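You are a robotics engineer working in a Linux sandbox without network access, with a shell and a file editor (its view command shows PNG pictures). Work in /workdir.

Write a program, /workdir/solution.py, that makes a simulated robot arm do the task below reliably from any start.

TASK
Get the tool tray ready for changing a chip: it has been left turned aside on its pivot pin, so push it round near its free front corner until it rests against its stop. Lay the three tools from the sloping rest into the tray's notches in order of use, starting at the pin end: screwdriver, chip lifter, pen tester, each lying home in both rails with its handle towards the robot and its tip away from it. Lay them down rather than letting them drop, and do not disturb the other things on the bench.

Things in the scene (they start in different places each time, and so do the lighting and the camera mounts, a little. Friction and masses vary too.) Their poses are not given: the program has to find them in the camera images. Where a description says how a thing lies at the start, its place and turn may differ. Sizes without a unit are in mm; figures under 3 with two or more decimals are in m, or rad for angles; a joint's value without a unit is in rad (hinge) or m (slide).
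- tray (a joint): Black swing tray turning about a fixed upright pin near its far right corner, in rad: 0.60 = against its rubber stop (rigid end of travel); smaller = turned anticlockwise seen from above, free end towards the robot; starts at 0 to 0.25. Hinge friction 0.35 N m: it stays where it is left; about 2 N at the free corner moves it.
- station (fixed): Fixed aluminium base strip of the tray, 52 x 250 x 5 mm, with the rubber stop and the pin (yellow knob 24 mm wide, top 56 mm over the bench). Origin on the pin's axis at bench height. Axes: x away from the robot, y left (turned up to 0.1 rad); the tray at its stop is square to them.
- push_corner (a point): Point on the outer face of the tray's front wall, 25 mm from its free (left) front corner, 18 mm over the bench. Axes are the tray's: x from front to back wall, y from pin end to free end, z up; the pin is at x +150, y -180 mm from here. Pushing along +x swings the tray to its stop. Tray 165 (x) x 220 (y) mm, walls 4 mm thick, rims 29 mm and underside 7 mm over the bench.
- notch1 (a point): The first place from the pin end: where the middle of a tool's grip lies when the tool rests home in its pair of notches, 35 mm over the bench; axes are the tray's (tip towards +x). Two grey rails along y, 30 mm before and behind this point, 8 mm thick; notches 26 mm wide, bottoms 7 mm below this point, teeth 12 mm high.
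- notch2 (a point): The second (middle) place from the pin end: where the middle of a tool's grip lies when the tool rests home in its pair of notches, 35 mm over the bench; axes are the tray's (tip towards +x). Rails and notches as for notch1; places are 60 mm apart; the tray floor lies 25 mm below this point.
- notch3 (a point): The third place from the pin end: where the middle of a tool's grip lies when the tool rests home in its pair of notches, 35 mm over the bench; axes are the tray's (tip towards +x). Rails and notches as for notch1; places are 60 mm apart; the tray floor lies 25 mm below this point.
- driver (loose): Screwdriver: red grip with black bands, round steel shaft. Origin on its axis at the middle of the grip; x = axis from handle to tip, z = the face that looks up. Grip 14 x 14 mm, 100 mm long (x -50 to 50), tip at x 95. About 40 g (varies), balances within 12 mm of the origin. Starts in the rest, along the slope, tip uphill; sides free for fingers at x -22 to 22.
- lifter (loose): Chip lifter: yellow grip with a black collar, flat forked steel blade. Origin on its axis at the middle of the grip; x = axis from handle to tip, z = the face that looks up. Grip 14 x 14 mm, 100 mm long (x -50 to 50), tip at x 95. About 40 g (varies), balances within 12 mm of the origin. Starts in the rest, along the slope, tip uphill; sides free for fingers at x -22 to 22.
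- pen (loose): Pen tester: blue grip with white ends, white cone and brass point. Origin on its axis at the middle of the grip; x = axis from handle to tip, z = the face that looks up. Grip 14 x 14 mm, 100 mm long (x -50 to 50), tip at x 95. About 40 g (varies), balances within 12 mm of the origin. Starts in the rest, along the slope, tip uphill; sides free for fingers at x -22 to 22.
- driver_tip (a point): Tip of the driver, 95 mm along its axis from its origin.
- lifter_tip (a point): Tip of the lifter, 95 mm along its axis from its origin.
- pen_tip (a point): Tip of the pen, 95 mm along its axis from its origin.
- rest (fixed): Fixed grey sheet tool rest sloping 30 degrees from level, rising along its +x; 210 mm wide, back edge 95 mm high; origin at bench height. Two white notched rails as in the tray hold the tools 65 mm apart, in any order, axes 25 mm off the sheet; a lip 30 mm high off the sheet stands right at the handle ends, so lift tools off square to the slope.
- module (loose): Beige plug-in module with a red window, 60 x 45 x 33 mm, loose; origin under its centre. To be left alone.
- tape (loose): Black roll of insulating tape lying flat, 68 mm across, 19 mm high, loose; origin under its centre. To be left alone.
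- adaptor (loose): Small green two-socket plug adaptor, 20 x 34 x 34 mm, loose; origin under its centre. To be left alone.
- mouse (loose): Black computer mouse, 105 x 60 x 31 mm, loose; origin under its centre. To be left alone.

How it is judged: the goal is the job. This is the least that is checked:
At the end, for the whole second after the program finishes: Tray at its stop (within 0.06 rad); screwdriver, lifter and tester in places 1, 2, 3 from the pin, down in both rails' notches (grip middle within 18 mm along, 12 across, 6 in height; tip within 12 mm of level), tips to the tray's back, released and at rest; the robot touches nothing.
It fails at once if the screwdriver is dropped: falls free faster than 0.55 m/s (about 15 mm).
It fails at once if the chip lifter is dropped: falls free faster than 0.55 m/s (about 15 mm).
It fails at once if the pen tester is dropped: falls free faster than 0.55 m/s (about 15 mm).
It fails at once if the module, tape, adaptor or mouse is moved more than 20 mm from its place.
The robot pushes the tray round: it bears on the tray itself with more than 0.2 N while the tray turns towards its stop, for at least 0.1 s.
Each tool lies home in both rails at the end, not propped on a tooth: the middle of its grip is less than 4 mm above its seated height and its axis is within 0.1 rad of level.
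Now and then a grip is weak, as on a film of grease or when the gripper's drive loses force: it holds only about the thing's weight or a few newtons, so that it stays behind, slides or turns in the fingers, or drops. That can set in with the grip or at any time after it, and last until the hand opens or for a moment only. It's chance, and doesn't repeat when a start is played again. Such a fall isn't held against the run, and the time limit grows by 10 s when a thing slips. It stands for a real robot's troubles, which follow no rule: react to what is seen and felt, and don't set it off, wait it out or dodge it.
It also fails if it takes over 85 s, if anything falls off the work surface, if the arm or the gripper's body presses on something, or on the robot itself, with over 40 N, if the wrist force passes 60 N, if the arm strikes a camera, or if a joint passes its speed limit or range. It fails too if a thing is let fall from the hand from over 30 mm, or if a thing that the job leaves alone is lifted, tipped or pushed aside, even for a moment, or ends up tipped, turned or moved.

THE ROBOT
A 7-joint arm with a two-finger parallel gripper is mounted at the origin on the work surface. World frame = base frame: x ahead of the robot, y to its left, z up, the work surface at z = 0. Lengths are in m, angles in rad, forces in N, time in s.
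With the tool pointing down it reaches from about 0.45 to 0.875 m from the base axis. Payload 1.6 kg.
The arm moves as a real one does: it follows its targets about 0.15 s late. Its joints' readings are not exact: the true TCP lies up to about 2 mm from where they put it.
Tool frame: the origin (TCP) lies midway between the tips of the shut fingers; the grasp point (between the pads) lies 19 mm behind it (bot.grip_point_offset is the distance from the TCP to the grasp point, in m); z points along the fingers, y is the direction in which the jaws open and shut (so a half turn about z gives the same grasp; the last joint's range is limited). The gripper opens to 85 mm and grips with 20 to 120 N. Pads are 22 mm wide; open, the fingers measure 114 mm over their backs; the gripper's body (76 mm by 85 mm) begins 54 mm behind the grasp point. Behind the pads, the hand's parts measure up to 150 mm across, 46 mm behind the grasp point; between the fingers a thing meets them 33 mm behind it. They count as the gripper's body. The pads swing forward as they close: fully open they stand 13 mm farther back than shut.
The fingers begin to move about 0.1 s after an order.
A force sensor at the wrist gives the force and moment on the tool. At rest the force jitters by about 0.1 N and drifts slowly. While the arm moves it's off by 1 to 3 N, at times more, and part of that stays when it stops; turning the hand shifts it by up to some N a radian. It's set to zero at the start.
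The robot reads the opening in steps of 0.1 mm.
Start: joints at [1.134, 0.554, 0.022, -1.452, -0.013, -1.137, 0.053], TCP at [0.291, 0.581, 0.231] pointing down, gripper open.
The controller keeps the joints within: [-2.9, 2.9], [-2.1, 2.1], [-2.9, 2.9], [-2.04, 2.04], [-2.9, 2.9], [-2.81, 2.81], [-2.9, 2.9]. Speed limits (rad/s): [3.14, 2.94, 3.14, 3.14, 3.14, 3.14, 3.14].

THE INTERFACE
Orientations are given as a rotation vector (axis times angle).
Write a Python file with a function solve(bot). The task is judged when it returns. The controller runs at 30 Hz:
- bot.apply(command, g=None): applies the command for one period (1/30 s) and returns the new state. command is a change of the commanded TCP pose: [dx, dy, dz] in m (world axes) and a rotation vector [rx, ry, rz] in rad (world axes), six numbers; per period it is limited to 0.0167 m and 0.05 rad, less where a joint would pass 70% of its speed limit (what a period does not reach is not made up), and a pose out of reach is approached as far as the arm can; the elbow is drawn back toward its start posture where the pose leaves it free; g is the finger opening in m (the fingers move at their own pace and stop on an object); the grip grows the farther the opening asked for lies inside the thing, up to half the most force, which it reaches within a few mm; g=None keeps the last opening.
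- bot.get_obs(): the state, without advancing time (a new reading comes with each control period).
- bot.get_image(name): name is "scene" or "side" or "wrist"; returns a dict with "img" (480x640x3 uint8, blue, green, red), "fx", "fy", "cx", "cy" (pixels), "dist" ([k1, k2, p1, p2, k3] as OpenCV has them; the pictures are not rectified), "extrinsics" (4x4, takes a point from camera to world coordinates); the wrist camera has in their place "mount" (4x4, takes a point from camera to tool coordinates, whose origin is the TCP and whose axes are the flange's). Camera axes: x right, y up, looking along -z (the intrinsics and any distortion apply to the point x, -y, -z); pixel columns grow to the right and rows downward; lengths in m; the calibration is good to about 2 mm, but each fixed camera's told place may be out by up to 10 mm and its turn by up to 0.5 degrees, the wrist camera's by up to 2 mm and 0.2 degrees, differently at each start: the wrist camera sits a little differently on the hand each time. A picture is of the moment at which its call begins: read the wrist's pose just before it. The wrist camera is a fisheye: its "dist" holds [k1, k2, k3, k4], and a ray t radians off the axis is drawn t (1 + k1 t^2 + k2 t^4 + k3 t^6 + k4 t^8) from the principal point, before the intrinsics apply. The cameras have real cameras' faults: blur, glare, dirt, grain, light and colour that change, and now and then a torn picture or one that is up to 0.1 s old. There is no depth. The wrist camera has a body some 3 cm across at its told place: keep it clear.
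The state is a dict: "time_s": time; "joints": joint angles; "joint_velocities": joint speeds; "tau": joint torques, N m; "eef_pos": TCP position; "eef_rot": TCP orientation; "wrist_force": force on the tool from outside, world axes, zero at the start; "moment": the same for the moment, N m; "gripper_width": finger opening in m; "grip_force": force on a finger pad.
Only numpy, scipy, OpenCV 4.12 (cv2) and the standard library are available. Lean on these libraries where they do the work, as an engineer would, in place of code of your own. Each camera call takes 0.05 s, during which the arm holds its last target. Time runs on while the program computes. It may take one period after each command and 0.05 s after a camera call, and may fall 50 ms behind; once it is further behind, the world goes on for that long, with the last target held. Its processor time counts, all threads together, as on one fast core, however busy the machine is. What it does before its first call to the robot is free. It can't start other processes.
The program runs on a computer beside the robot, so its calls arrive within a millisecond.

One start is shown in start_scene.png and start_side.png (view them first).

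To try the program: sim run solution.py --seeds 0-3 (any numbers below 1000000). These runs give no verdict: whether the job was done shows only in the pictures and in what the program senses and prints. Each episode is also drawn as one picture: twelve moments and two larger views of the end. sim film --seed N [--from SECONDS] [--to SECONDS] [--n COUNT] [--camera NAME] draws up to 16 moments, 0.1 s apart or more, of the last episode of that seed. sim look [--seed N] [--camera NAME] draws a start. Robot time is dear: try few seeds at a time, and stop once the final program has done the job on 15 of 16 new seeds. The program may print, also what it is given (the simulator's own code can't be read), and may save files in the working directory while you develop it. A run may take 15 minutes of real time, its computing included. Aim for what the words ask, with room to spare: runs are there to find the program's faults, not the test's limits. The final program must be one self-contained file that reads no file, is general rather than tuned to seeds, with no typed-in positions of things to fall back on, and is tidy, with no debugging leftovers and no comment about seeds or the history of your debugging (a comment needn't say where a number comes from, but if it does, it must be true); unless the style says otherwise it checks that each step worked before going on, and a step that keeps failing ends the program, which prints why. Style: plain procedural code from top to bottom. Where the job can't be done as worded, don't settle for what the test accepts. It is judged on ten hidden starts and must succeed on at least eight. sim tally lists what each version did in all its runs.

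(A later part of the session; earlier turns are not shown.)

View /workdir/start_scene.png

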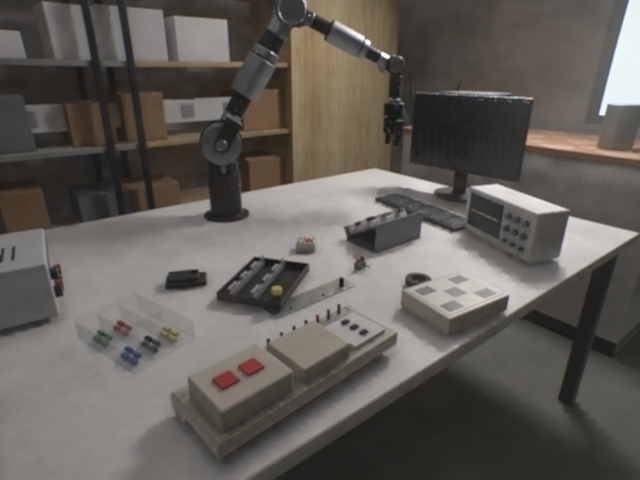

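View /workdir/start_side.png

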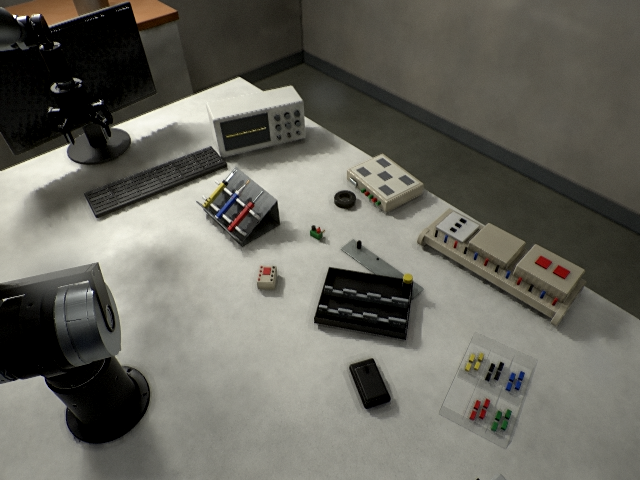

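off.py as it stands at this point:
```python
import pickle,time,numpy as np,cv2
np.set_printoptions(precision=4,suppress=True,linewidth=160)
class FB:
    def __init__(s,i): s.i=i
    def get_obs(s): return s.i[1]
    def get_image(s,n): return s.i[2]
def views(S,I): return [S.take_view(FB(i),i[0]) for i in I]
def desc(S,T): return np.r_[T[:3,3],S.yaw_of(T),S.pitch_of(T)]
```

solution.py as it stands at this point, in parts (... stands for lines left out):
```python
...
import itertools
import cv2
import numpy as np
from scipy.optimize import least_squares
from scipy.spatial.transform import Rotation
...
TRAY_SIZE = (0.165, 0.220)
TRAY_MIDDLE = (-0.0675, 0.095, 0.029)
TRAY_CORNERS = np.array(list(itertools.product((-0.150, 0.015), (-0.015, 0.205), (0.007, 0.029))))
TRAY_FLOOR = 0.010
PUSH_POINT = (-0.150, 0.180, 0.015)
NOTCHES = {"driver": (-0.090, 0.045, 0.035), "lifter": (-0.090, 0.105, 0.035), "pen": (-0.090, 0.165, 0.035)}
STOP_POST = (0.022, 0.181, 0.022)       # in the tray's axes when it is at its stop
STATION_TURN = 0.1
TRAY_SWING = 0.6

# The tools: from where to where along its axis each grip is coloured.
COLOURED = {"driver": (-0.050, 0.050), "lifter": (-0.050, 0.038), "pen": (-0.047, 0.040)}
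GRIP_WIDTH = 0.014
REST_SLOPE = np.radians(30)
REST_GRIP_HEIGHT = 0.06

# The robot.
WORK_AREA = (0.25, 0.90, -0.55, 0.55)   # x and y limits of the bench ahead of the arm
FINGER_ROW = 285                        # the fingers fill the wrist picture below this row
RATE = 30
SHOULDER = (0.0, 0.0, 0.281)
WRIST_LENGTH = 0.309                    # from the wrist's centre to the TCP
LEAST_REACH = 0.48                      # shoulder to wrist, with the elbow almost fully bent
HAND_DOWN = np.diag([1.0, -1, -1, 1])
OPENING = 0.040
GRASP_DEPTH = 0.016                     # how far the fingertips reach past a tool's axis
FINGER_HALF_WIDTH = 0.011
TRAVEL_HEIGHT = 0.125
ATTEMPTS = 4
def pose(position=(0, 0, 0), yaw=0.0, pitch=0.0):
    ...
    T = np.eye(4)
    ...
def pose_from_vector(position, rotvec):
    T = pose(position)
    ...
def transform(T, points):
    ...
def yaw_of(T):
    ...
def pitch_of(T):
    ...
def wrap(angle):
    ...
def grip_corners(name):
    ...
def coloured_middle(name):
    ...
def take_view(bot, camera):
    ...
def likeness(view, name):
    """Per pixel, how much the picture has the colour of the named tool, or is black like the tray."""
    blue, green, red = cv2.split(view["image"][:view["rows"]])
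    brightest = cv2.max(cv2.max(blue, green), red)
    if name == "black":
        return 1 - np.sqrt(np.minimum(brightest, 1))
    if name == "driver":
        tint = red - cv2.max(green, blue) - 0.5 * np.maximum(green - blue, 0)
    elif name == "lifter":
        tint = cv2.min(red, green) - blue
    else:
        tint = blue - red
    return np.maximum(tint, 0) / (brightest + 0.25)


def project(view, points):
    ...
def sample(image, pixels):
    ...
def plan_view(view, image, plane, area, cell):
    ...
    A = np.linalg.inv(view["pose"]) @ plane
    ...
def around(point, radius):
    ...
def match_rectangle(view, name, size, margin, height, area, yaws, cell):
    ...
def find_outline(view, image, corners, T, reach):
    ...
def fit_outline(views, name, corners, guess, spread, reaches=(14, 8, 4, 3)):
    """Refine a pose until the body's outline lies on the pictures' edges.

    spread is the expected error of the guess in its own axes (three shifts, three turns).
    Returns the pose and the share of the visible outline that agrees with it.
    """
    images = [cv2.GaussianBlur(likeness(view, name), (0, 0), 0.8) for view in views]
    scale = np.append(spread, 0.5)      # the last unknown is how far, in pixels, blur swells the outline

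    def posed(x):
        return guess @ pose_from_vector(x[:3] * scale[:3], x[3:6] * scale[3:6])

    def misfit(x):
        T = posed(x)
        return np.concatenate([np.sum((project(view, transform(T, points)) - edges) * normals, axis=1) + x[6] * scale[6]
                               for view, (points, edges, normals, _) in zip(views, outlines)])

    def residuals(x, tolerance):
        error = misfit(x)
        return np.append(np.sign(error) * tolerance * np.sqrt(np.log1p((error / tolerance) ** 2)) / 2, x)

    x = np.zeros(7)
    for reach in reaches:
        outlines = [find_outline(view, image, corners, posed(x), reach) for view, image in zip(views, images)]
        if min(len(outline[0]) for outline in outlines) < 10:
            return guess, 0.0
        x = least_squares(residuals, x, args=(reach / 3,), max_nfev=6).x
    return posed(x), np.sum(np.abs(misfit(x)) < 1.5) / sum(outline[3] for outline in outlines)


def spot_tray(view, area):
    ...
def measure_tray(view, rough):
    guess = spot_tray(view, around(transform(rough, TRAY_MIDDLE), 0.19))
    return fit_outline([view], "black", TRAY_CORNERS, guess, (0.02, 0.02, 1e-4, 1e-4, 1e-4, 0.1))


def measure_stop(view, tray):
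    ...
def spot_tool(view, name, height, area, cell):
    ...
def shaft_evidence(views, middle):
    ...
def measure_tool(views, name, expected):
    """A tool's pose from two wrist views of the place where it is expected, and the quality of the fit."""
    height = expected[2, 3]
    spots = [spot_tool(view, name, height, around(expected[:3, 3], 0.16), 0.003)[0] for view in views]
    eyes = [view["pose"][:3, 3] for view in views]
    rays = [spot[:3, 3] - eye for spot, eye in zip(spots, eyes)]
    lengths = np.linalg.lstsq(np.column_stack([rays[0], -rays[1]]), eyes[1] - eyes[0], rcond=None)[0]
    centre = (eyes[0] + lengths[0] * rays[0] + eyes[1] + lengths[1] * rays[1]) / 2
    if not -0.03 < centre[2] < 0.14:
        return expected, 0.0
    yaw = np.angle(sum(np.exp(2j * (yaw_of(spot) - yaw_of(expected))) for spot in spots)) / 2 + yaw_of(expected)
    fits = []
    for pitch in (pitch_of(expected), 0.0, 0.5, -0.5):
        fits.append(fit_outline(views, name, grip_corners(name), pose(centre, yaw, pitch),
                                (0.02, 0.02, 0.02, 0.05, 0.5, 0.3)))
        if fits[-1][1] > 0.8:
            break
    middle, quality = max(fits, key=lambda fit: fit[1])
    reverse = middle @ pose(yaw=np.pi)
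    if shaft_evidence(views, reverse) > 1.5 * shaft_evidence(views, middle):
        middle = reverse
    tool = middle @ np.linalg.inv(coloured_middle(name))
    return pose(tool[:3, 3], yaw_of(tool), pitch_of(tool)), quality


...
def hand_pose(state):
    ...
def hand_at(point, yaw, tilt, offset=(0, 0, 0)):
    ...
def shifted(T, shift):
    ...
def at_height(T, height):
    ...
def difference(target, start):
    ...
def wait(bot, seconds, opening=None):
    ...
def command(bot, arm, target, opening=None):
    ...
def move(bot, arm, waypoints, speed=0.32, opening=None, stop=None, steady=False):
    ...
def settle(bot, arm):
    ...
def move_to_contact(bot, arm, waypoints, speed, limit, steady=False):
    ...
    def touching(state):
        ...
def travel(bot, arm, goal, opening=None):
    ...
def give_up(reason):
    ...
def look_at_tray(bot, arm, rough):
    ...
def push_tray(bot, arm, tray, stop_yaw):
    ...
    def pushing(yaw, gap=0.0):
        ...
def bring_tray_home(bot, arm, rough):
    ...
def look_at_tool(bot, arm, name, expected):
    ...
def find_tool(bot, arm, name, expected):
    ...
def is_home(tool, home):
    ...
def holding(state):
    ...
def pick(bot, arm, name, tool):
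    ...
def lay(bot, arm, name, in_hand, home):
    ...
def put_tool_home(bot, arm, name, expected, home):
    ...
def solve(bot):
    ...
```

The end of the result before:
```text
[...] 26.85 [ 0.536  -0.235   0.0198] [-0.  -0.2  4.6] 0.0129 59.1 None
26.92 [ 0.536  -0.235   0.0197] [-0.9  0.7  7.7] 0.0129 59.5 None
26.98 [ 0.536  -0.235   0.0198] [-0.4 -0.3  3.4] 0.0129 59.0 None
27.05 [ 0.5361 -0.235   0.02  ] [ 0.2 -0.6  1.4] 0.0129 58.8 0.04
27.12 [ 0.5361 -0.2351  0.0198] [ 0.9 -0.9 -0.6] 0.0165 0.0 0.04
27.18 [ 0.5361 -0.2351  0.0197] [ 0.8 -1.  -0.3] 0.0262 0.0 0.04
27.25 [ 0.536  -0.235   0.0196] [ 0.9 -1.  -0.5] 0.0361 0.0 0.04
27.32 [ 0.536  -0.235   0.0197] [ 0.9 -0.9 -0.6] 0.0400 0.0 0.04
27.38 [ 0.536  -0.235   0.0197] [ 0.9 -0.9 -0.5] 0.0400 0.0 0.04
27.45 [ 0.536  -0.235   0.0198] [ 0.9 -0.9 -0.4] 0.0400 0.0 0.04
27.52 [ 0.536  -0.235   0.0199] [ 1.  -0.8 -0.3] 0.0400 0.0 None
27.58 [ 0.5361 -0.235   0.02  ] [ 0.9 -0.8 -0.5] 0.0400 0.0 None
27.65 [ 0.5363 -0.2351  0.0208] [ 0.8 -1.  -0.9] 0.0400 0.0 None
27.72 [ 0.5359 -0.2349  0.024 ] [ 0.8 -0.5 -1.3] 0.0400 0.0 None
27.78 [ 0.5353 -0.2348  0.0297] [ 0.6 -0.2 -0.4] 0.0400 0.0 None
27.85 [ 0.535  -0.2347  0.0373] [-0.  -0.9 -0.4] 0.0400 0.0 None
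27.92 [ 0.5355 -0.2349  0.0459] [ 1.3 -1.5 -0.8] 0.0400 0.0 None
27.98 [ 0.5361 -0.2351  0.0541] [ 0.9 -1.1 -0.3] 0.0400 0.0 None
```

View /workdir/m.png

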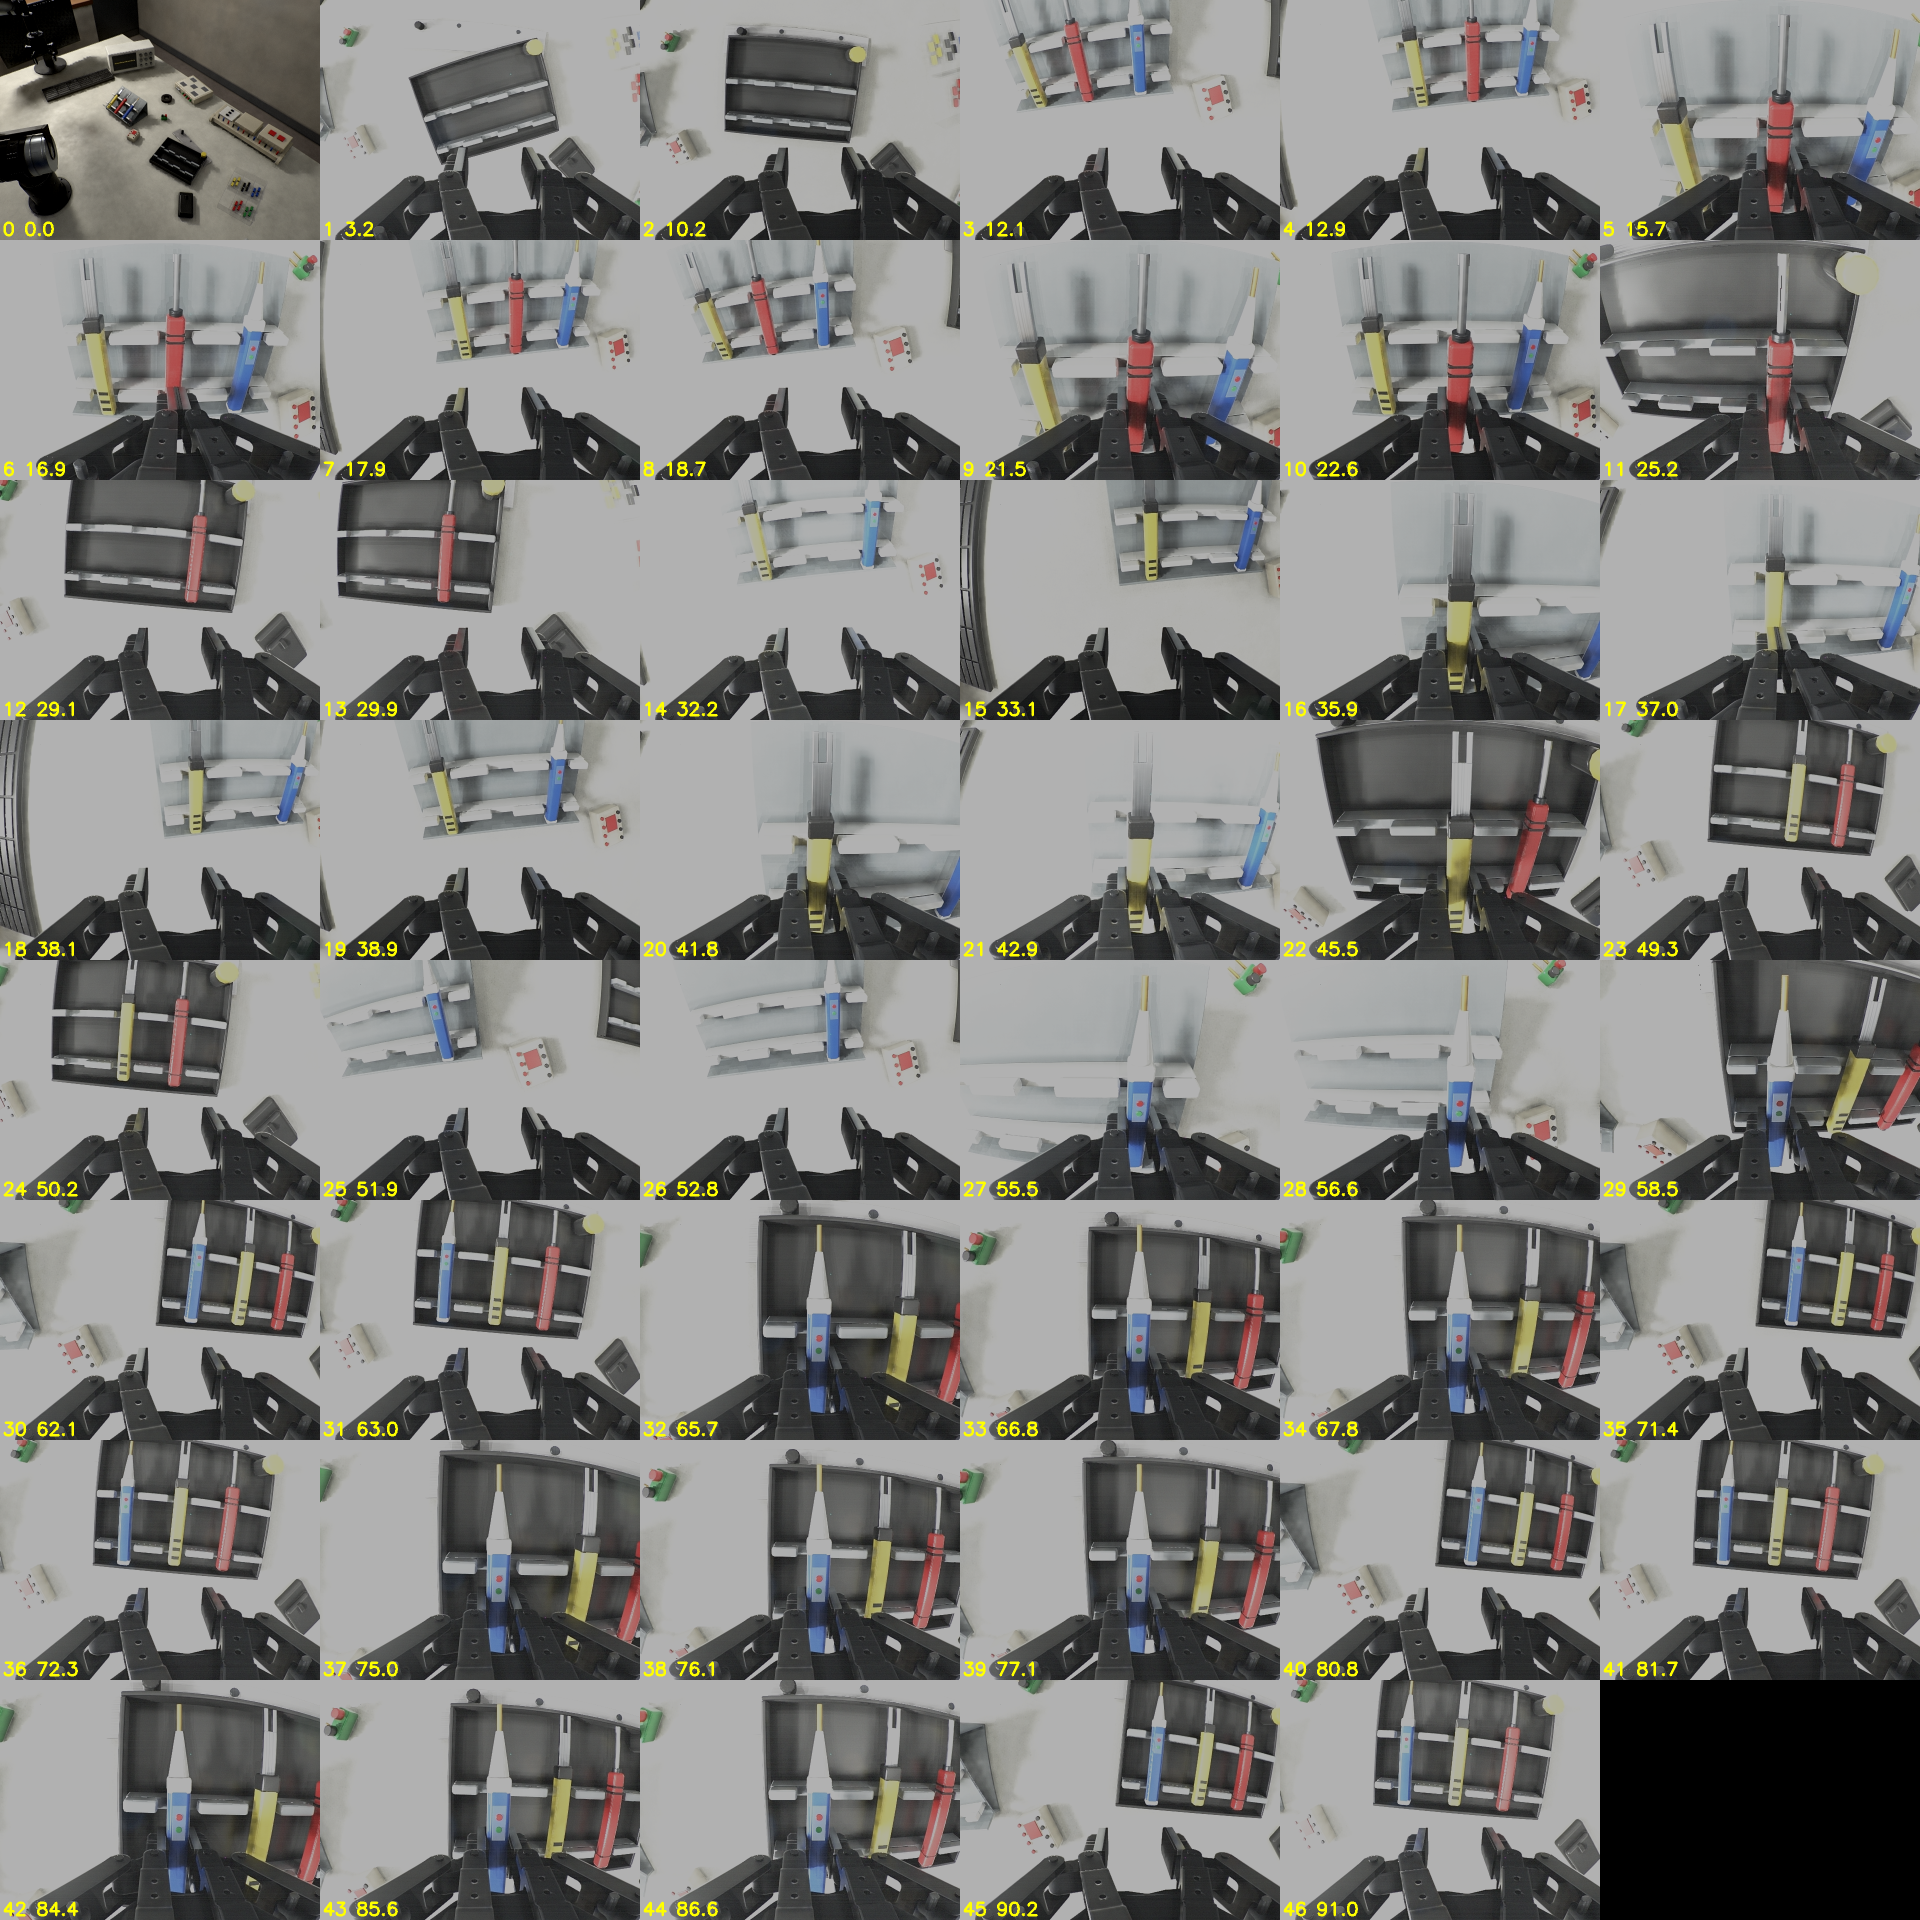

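```bash
cd /workdir; cat > t5.py <<'E'
from off import *
import solution as S
L,I=pickle.load(open('d/r23852_792.pkl','rb'));V=views(S,I)
cases=[('driver',3,(.5,.217,.06),.52),('driver',7,(.5,.217,.06),.52),('driver',12,(.543,-.236,.035),0),('lifter',14,(.49,.28,.06),.52),('lifter',18,(.49,.28,.06),.52),('lifter',23,(.55,-.176,.035),0),('pen',25,(.506,.153,.06),.52),('pen',30,(.554,-.116,.035),0),('pen',35,(.554,-.116,.035),0),('pen',40,(.554,-.116,.035),0),('pen',45,(.554,-.116,.035),0),('driver',45,(.543,-.236,.035),0),('lifter',45,(.55,-.176,.035),0)]
out=[]
for n,k,p,pt in cases:
    vs=V[k:k+2];T,q=S.measure_tool(vs,n,S.pose(p,0,pt));print(n,k,desc(S,T),round(q,2))
    if k in(3,14,23,25,30,40):
      col=[]
      for v in vs:
        M=T@S.coloured_middle(n);lk=S.likeness(v,n);c=S.project(v,M[:3,3]).ravel()
        pts,e,_,_=S.find_outline(v,cv2.GaussianBlur(lk,(0,0),.8),S.grip_corners(n),M,3)
        o=c.round()-(40,90)
        im=cv2.resize(cv2.getRectSubPix(lk,(81,181),tuple(c.round()))*330,None,fx=3,fy=3,interpolation=0).clip(0,255).astype('u1');im=cv2.cvtColor(im,8)
        for a in e: cv2.circle(im,tuple(((a-o)*3+1).round().astype(int)),1,(0,0,255),-1)
        for a in S.project(v,S.transform(M,pts)): cv2.circle(im,tuple(((a-o)*3+1).round().astype(int)),1,(0,255,0),-1)
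        col.append(im)
      out.append(np.vstack(col))
cv2.imwrite('m.png',np.hstack(out))
E
python3 t5.py
```

View /workdir/m.png

```text
driver 3 [0.4993 0.2176 0.0641 0.1118 0.552 ] 0.97
driver 7 [0.4989 0.2172 0.064  0.1078 0.5617] 0.96
driver 12 [ 0.5432 -0.2357  0.034  -0.0888  0.0169] 0.9
lifter 14 [0.4921 0.2795 0.0625 0.1134 0.5692] 0.89
lifter 18 [0.4911 0.2792 0.0632 0.1108 0.5959] 0.88
lifter 23 [ 0.5508 -0.1761  0.0356 -0.0955 -0.0138] 0.99
pen 25 [0.506  0.1534 0.0658 0.1225 0.6183] 0.98
pen 30 [ 0.5543 -0.1165  0.0322 -0.0756  0.115 ] 0.83
pen 35 [ 0.5517 -0.1166  0.0322 -0.0657  0.0844] 0.83
pen 40 [ 0.5514 -0.1164  0.032  -0.0618  0.1397] 0.81
pen 45 [ 0.5519 -0.1169  0.0307 -0.0649  0.0697] 0.88
driver 45 [ 0.543  -0.2361  0.0337 -0.0855  0.0155] 1.0
lifter 45 [ 0.5509 -0.1761  0.0353 -0.0958 -0.0102] 0.97
```

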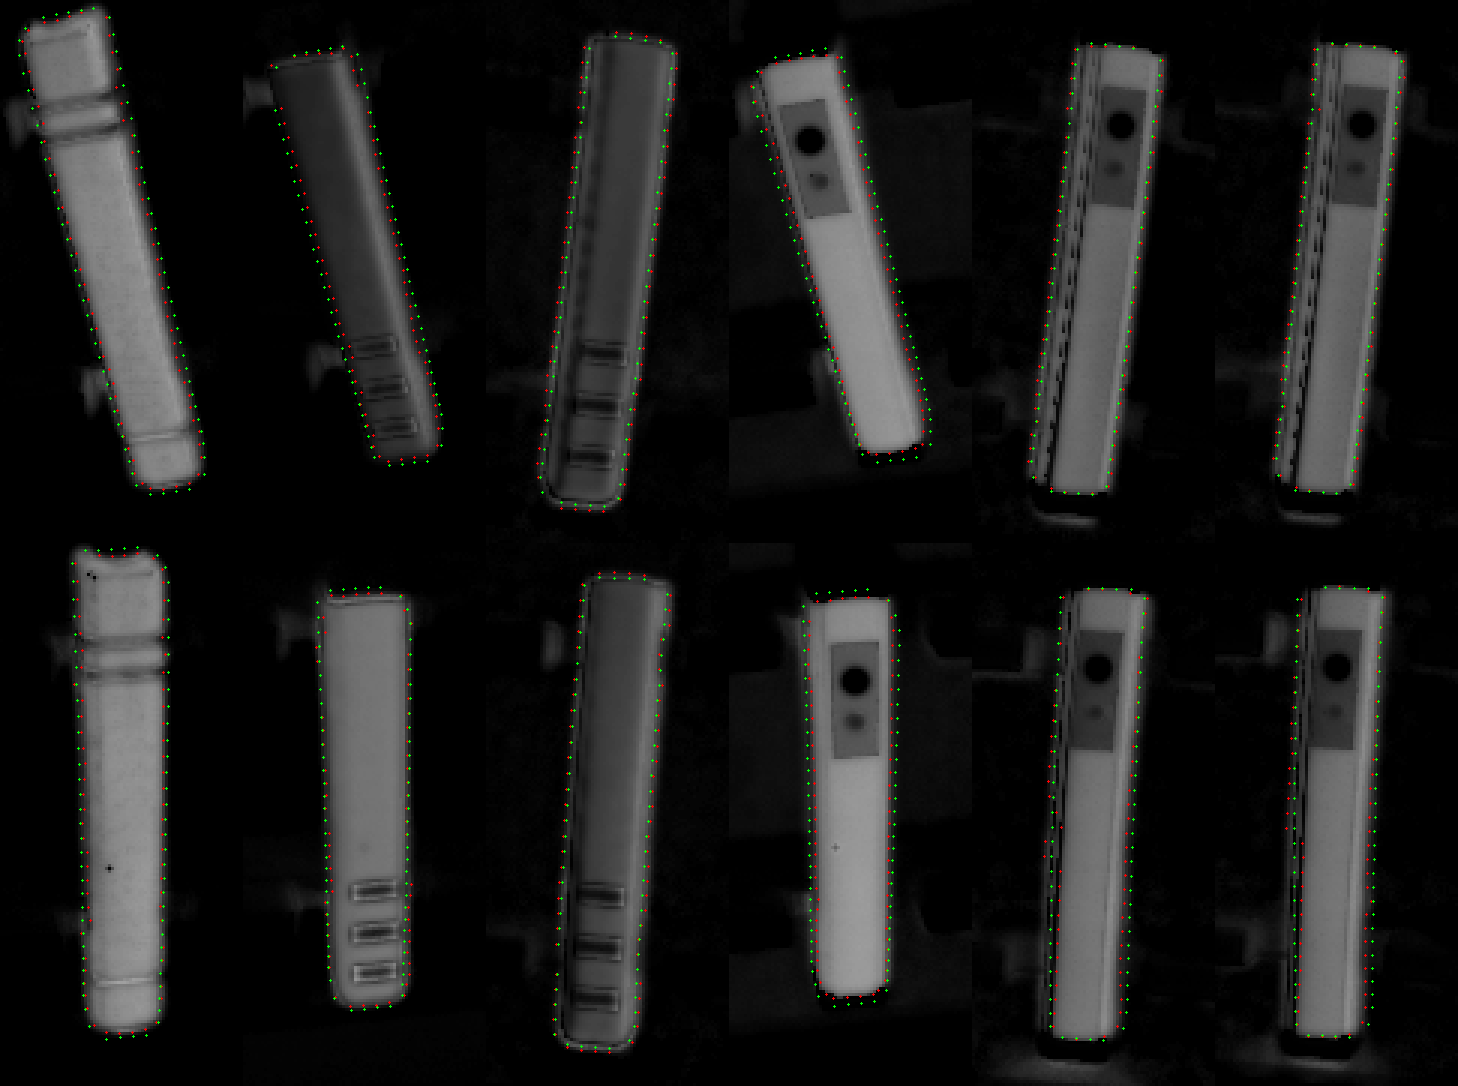

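```bash
cd /workdir; python3 - <<'E'
s=open('solution.py').read()
s=s.replace('''    return np.maximum(tint, 0) / (brightest + 0.25)
''','''    return cv2.morphologyEx(np.maximum(tint, 0) / (brightest + 0.25), cv2.MORPH_CLOSE, np.ones((5, 5)))
''')
s=s.replace("scale = np.append(spread, 0.5)      # the last unknown is how far, in pixels, blur swells the outline","scale = np.append(spread, (1.0, 0.05))")
s=s.replace("transform(T, points)) - edges) * normals, axis=1) + x[6] * scale[6]","transform(T, points * (1 + x[7] * scale[7], 1, 1))) - edges) * normals, axis=1) + x[6] * scale[6]")
s=s.replace("find_outline(view, image, corners, posed(x), reach)","find_outline(view, image, corners, posed(x) @ np.diag([1 + x[7] * scale[7], 1, 1, 1]), reach)")
s=s.replace("x = np.zeros(7)","x = np.zeros(8)")
s=s.replace("    return posed(x), np.sum","    print('      ',(x*scale)[[3,6,7]]);return posed(x), np.sum")
open('v1.py','w').write(s)
open('v2.py','w').write(s.replace("/ (brightest + 0.25)","/ (0.3*brightest + 0.7)"))
open('v3.py','w').write(s.replace("np.maximum(tint, 0) / (brightest + 0.25)","np.minimum(np.maximum(tint, 0) / (brightest + 0.25),.25)"))
E
for v in v1 v2 v3; do sed "s/import solution/import $v/" t5.py > t6.py; python3 t6.py | paste - -; echo; done
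```

```text
       [ 0.0173 -1.3484 -0.0215]	driver 3 [0.4997 0.2176 0.0655 0.1141 0.5238] 0.96
       [ 0.0418 -1.2995 -0.0239]	driver 7 [0.4994 0.2172 0.065  0.1081 0.5336] 0.98
       [ 0.023   0.4535 -0.0115]	driver 12 [ 0.5434 -0.2357  0.0347 -0.0923 -0.0113] 0.99
       [ 0.0922 -0.8862 -0.0328]	lifter 14 [0.4927 0.2795 0.0633 0.1191 0.5236] 0.95
       [ 0.0398 -0.868  -0.08  ]	lifter 18 [0.4928 0.2794 0.0657 0.115  0.4864] 0.91
       [0.0292 0.8613 0.007 ]	lifter 23 [ 0.5508 -0.1762  0.0352 -0.0952 -0.004 ] 0.99
       [ 0.0098 -1.7468 -0.0498]	pen 25 [0.5071 0.1536 0.0671 0.1212 0.5597] 0.99
       [ 0.0485  0.1029 -0.0325]	pen 30 [ 0.555  -0.116   0.0354 -0.0966 -0.0006] 1.0
       [ 0.0346  0.084  -0.0308]	pen 35 [ 0.5523 -0.1161  0.0353 -0.0794  0.    ] 0.96
       [ 0.0433  0.1129 -0.0334]	pen 40 [ 0.5525 -0.1159  0.0355 -0.0849 -0.0004] 1.0
       [ 0.0363  0.1736 -0.0342]	pen 45 [ 0.5526 -0.1161  0.0353 -0.0762  0.0095] 0.91
       [ 0.0083  0.493  -0.0072]	driver 45 [ 0.5431 -0.236   0.034  -0.0886  0.0067] 1.0
       [0.054  0.8578 0.0099]	lifter 45 [ 0.5508 -0.1763  0.0349 -0.094  -0.0012] 0.98

       [ 0.0252 -1.3209 -0.0285]	driver 3 [0.4999 0.2177 0.0651 0.113  0.522 ] 0.99
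       [ 0.0361 -1.2683 -0.035 ]	driver 7 [0.4996 0.2172 0.0649 0.1079 0.5287] 0.99
       [ 0.0206 -0.0888 -0.0112]	driver 12 [ 0.5434 -0.2358  0.0349 -0.0941 -0.0154] 1.0
       [ 0.0605 -1.1423 -0.0369]	lifter 14 [0.4927 0.2795 0.0635 0.1153 0.5186] 0.97
       [ 0.0331 -1.0563 -0.0696]	lifter 18 [0.4924 0.2794 0.0649 0.1135 0.5062] 0.97
       [0.0244 0.2492 0.0063]	lifter 23 [ 0.5509 -0.1761  0.0354 -0.0949 -0.013 ] 0.98
       [ 0.0073 -1.6499 -0.0546]	pen 25 [0.5073 0.1536 0.0664 0.1165 0.5462] 1.0
       [ 0.0527 -0.3029 -0.0227]	pen 30 [ 0.5548 -0.1163  0.0346 -0.0927  0.0122] 0.92
       [ 0.0683 -0.6349 -0.0006]	pen 35 [ 0.5518 -0.1168  0.0325 -0.0688  0.0661] 0.86
       [ 0.0612 -0.4019 -0.0138]	pen 40 [ 0.5523 -0.1163  0.0342 -0.0774  0.0439] 0.9
       [ 0.0603 -0.3777 -0.0128]	pen 45 [ 0.5523 -0.1166  0.0337 -0.0688  0.0515] 0.87
       [ 0.0185 -0.2226 -0.0017]	driver 45 [ 0.5431 -0.2362  0.0334 -0.0903  0.0045] 1.0
       [0.052  0.2594 0.0099]	lifter 45 [ 0.5509 -0.1762  0.035  -0.0944 -0.0026] 0.96

       [ 0.0269 -0.7195 -0.0285]	driver 3 [0.4999 0.2176 0.0655 0.1138 0.5189] 0.97
       [ 0.0297 -0.764  -0.0379]	driver 7 [0.4997 0.2171 0.0657 0.1078 0.5185] 0.98
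       [ 0.0158  0.8069 -0.0106]	driver 12 [ 0.5434 -0.2359  0.0345 -0.0931 -0.0082] 0.99
       [ 0.0982 -0.7707 -0.0355]	lifter 14 [0.4928 0.2794 0.0635 0.1187 0.5193] 0.92
       [ 0.0323 -0.797  -0.0829]	lifter 18 [0.4929 0.2793 0.0657 0.1125 0.4797] 0.92
       [0.0174 1.0041 0.0067]	lifter 23 [ 0.5507 -0.1763  0.0348 -0.0954 -0.0061] 0.99
       [ 0.0043 -0.9806 -0.0644]	pen 25 [0.5074 0.1536 0.0668 0.1165 0.5383] 0.9
       [ 0.0392  0.519  -0.0358]	pen 30 [ 0.5549 -0.1163  0.0351 -0.097  -0.0092] 1.0
       [ 0.0315  0.5033 -0.0329]	pen 35 [ 0.5522 -0.1164  0.035  -0.0779  0.0037] 0.96
       [ 0.0325  0.5537 -0.0364]	pen 40 [ 0.5525 -0.1162  0.0352 -0.0852 -0.0073] 1.0
       [ 0.0437  0.4997 -0.0233]	pen 45 [ 0.5526 -0.1165  0.0344 -0.0706  0.0337] 0.87
       [-0.0055  0.8476 -0.0078]	driver 45 [ 0.5432 -0.236   0.0337 -0.0913  0.0019] 1.0
       [0.0534 0.8657 0.0097]	lifter 45 [ 0.5508 -0.1763  0.0349 -0.094  -0.0014] 0.98
```

```bash
cd /workdir; sed -e "s/print('      ',(x\*scale)\[\[3,6,7\]\]);//" -e "s/scale = np.append(spread, (1.0, 0.05))/scale = np.insert(spread, 6, 1.0)/" -e "s/1e-4, 1e-4, 1e-4, 0.1))/1e-4, 1e-4, 1e-4, 0.1, 1e-4))/" -e "s/0.05, 0.5, 0.3))/0.05, 0.5, 0.3, 0.05))/" -e "s/(-0.047, 0.040)/(-0.046, 0.039)/" v1.py > solution.py
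cat > t7.py <<'E'
from off import *
import solution as S
L,I=pickle.load(open('d/r23852_792.pkl','rb'));V=views(S,I)
out=[]
for n,ks,tool in [('driver',(9,10,11),S.pose((.4994,.2172,.065),.11,.524)),('lifter',(20,21,22),S.pose((.4928,.2794,.065),.11,.524)),('pen',(27,28,29),S.pose((.507,.1536,.066),.12,.524)),('pen',(32,33,34),S.pose((.555,-.116,.035),-.09,0))]:
    ih=np.linalg.inv(V[ks[0]]['hand'])@tool;ih[1,3]=0
    print(n,desc(S,S.HAND_DOWN@ih))
    for k in ks:
        v=dict(V[k],rows=335);H=v['hand']
        T,q=S.fit_outline([v],n,S.grip_corners(n),H@ih@S.coloured_middle(n),(.02,.002,.01,.01,.4,.02,1e-4))
        print('   ',desc(S,S.HAND_DOWN@np.linalg.inv(H)@T@np.linalg.inv(S.coloured_middle(n))),q)
        out.append(S.likeness(dict(v,rows=480),n)[100:,250:470]*330)
cv2.imwrite('m.png',np.vstack([np.hstack(out[:6]),np.hstack(out[6:])]))
E
python3 t7.py
```

View /workdir/m.png

```text
driver [0.0007 0.     0.0167 0.0022 0.2829]
    [-0.0044 -0.0015  0.0098 -0.004   0.2157] 0.8095238095238095
    [-0.004  -0.0014  0.01   -0.0045  0.2345] 0.7906976744186046
    [-0.0045 -0.001   0.012  -0.0103  0.1915] 0.525
lifter [ 0.0021  0.      0.0172 -0.0008  0.226 ]
    [-0.0041 -0.0013  0.0117 -0.0046  0.1724] 0.7631578947368421
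    [-0.0047 -0.0014  0.0124 -0.0097  0.0565] 0.7142857142857143
    [-0.0006  0.      0.0174 -0.0016  0.3312] 0.8
pen [ 0.0009  0.      0.0158 -0.0022  0.3346]
    [-0.0076 -0.0016  0.0057 -0.007   0.2868] 0.8717948717948718
    [-0.0078 -0.0016  0.0062 -0.0087  0.2601] 0.875
    [-0.0081 -0.0018  0.0072 -0.0055  0.2058] 0.8205128205128205
pen [ 0.0006  0.      0.0187 -0.0141 -0.0589]
    [-0.0021 -0.0005  0.0163 -0.0196 -0.1636] 0.7428571428571429
    [-0.0028 -0.0012  0.0131 -0.0174 -0.1513] 0.8611111111111112
    [-0.0028 -0.0013  0.013  -0.0144 -0.1587] 0.8611111111111112
[ WARN:0@0.800] global loadsave.cpp:1063 imwrite_ Unsupported depth image for selected encoder is fallbacked to CV_8U.
```

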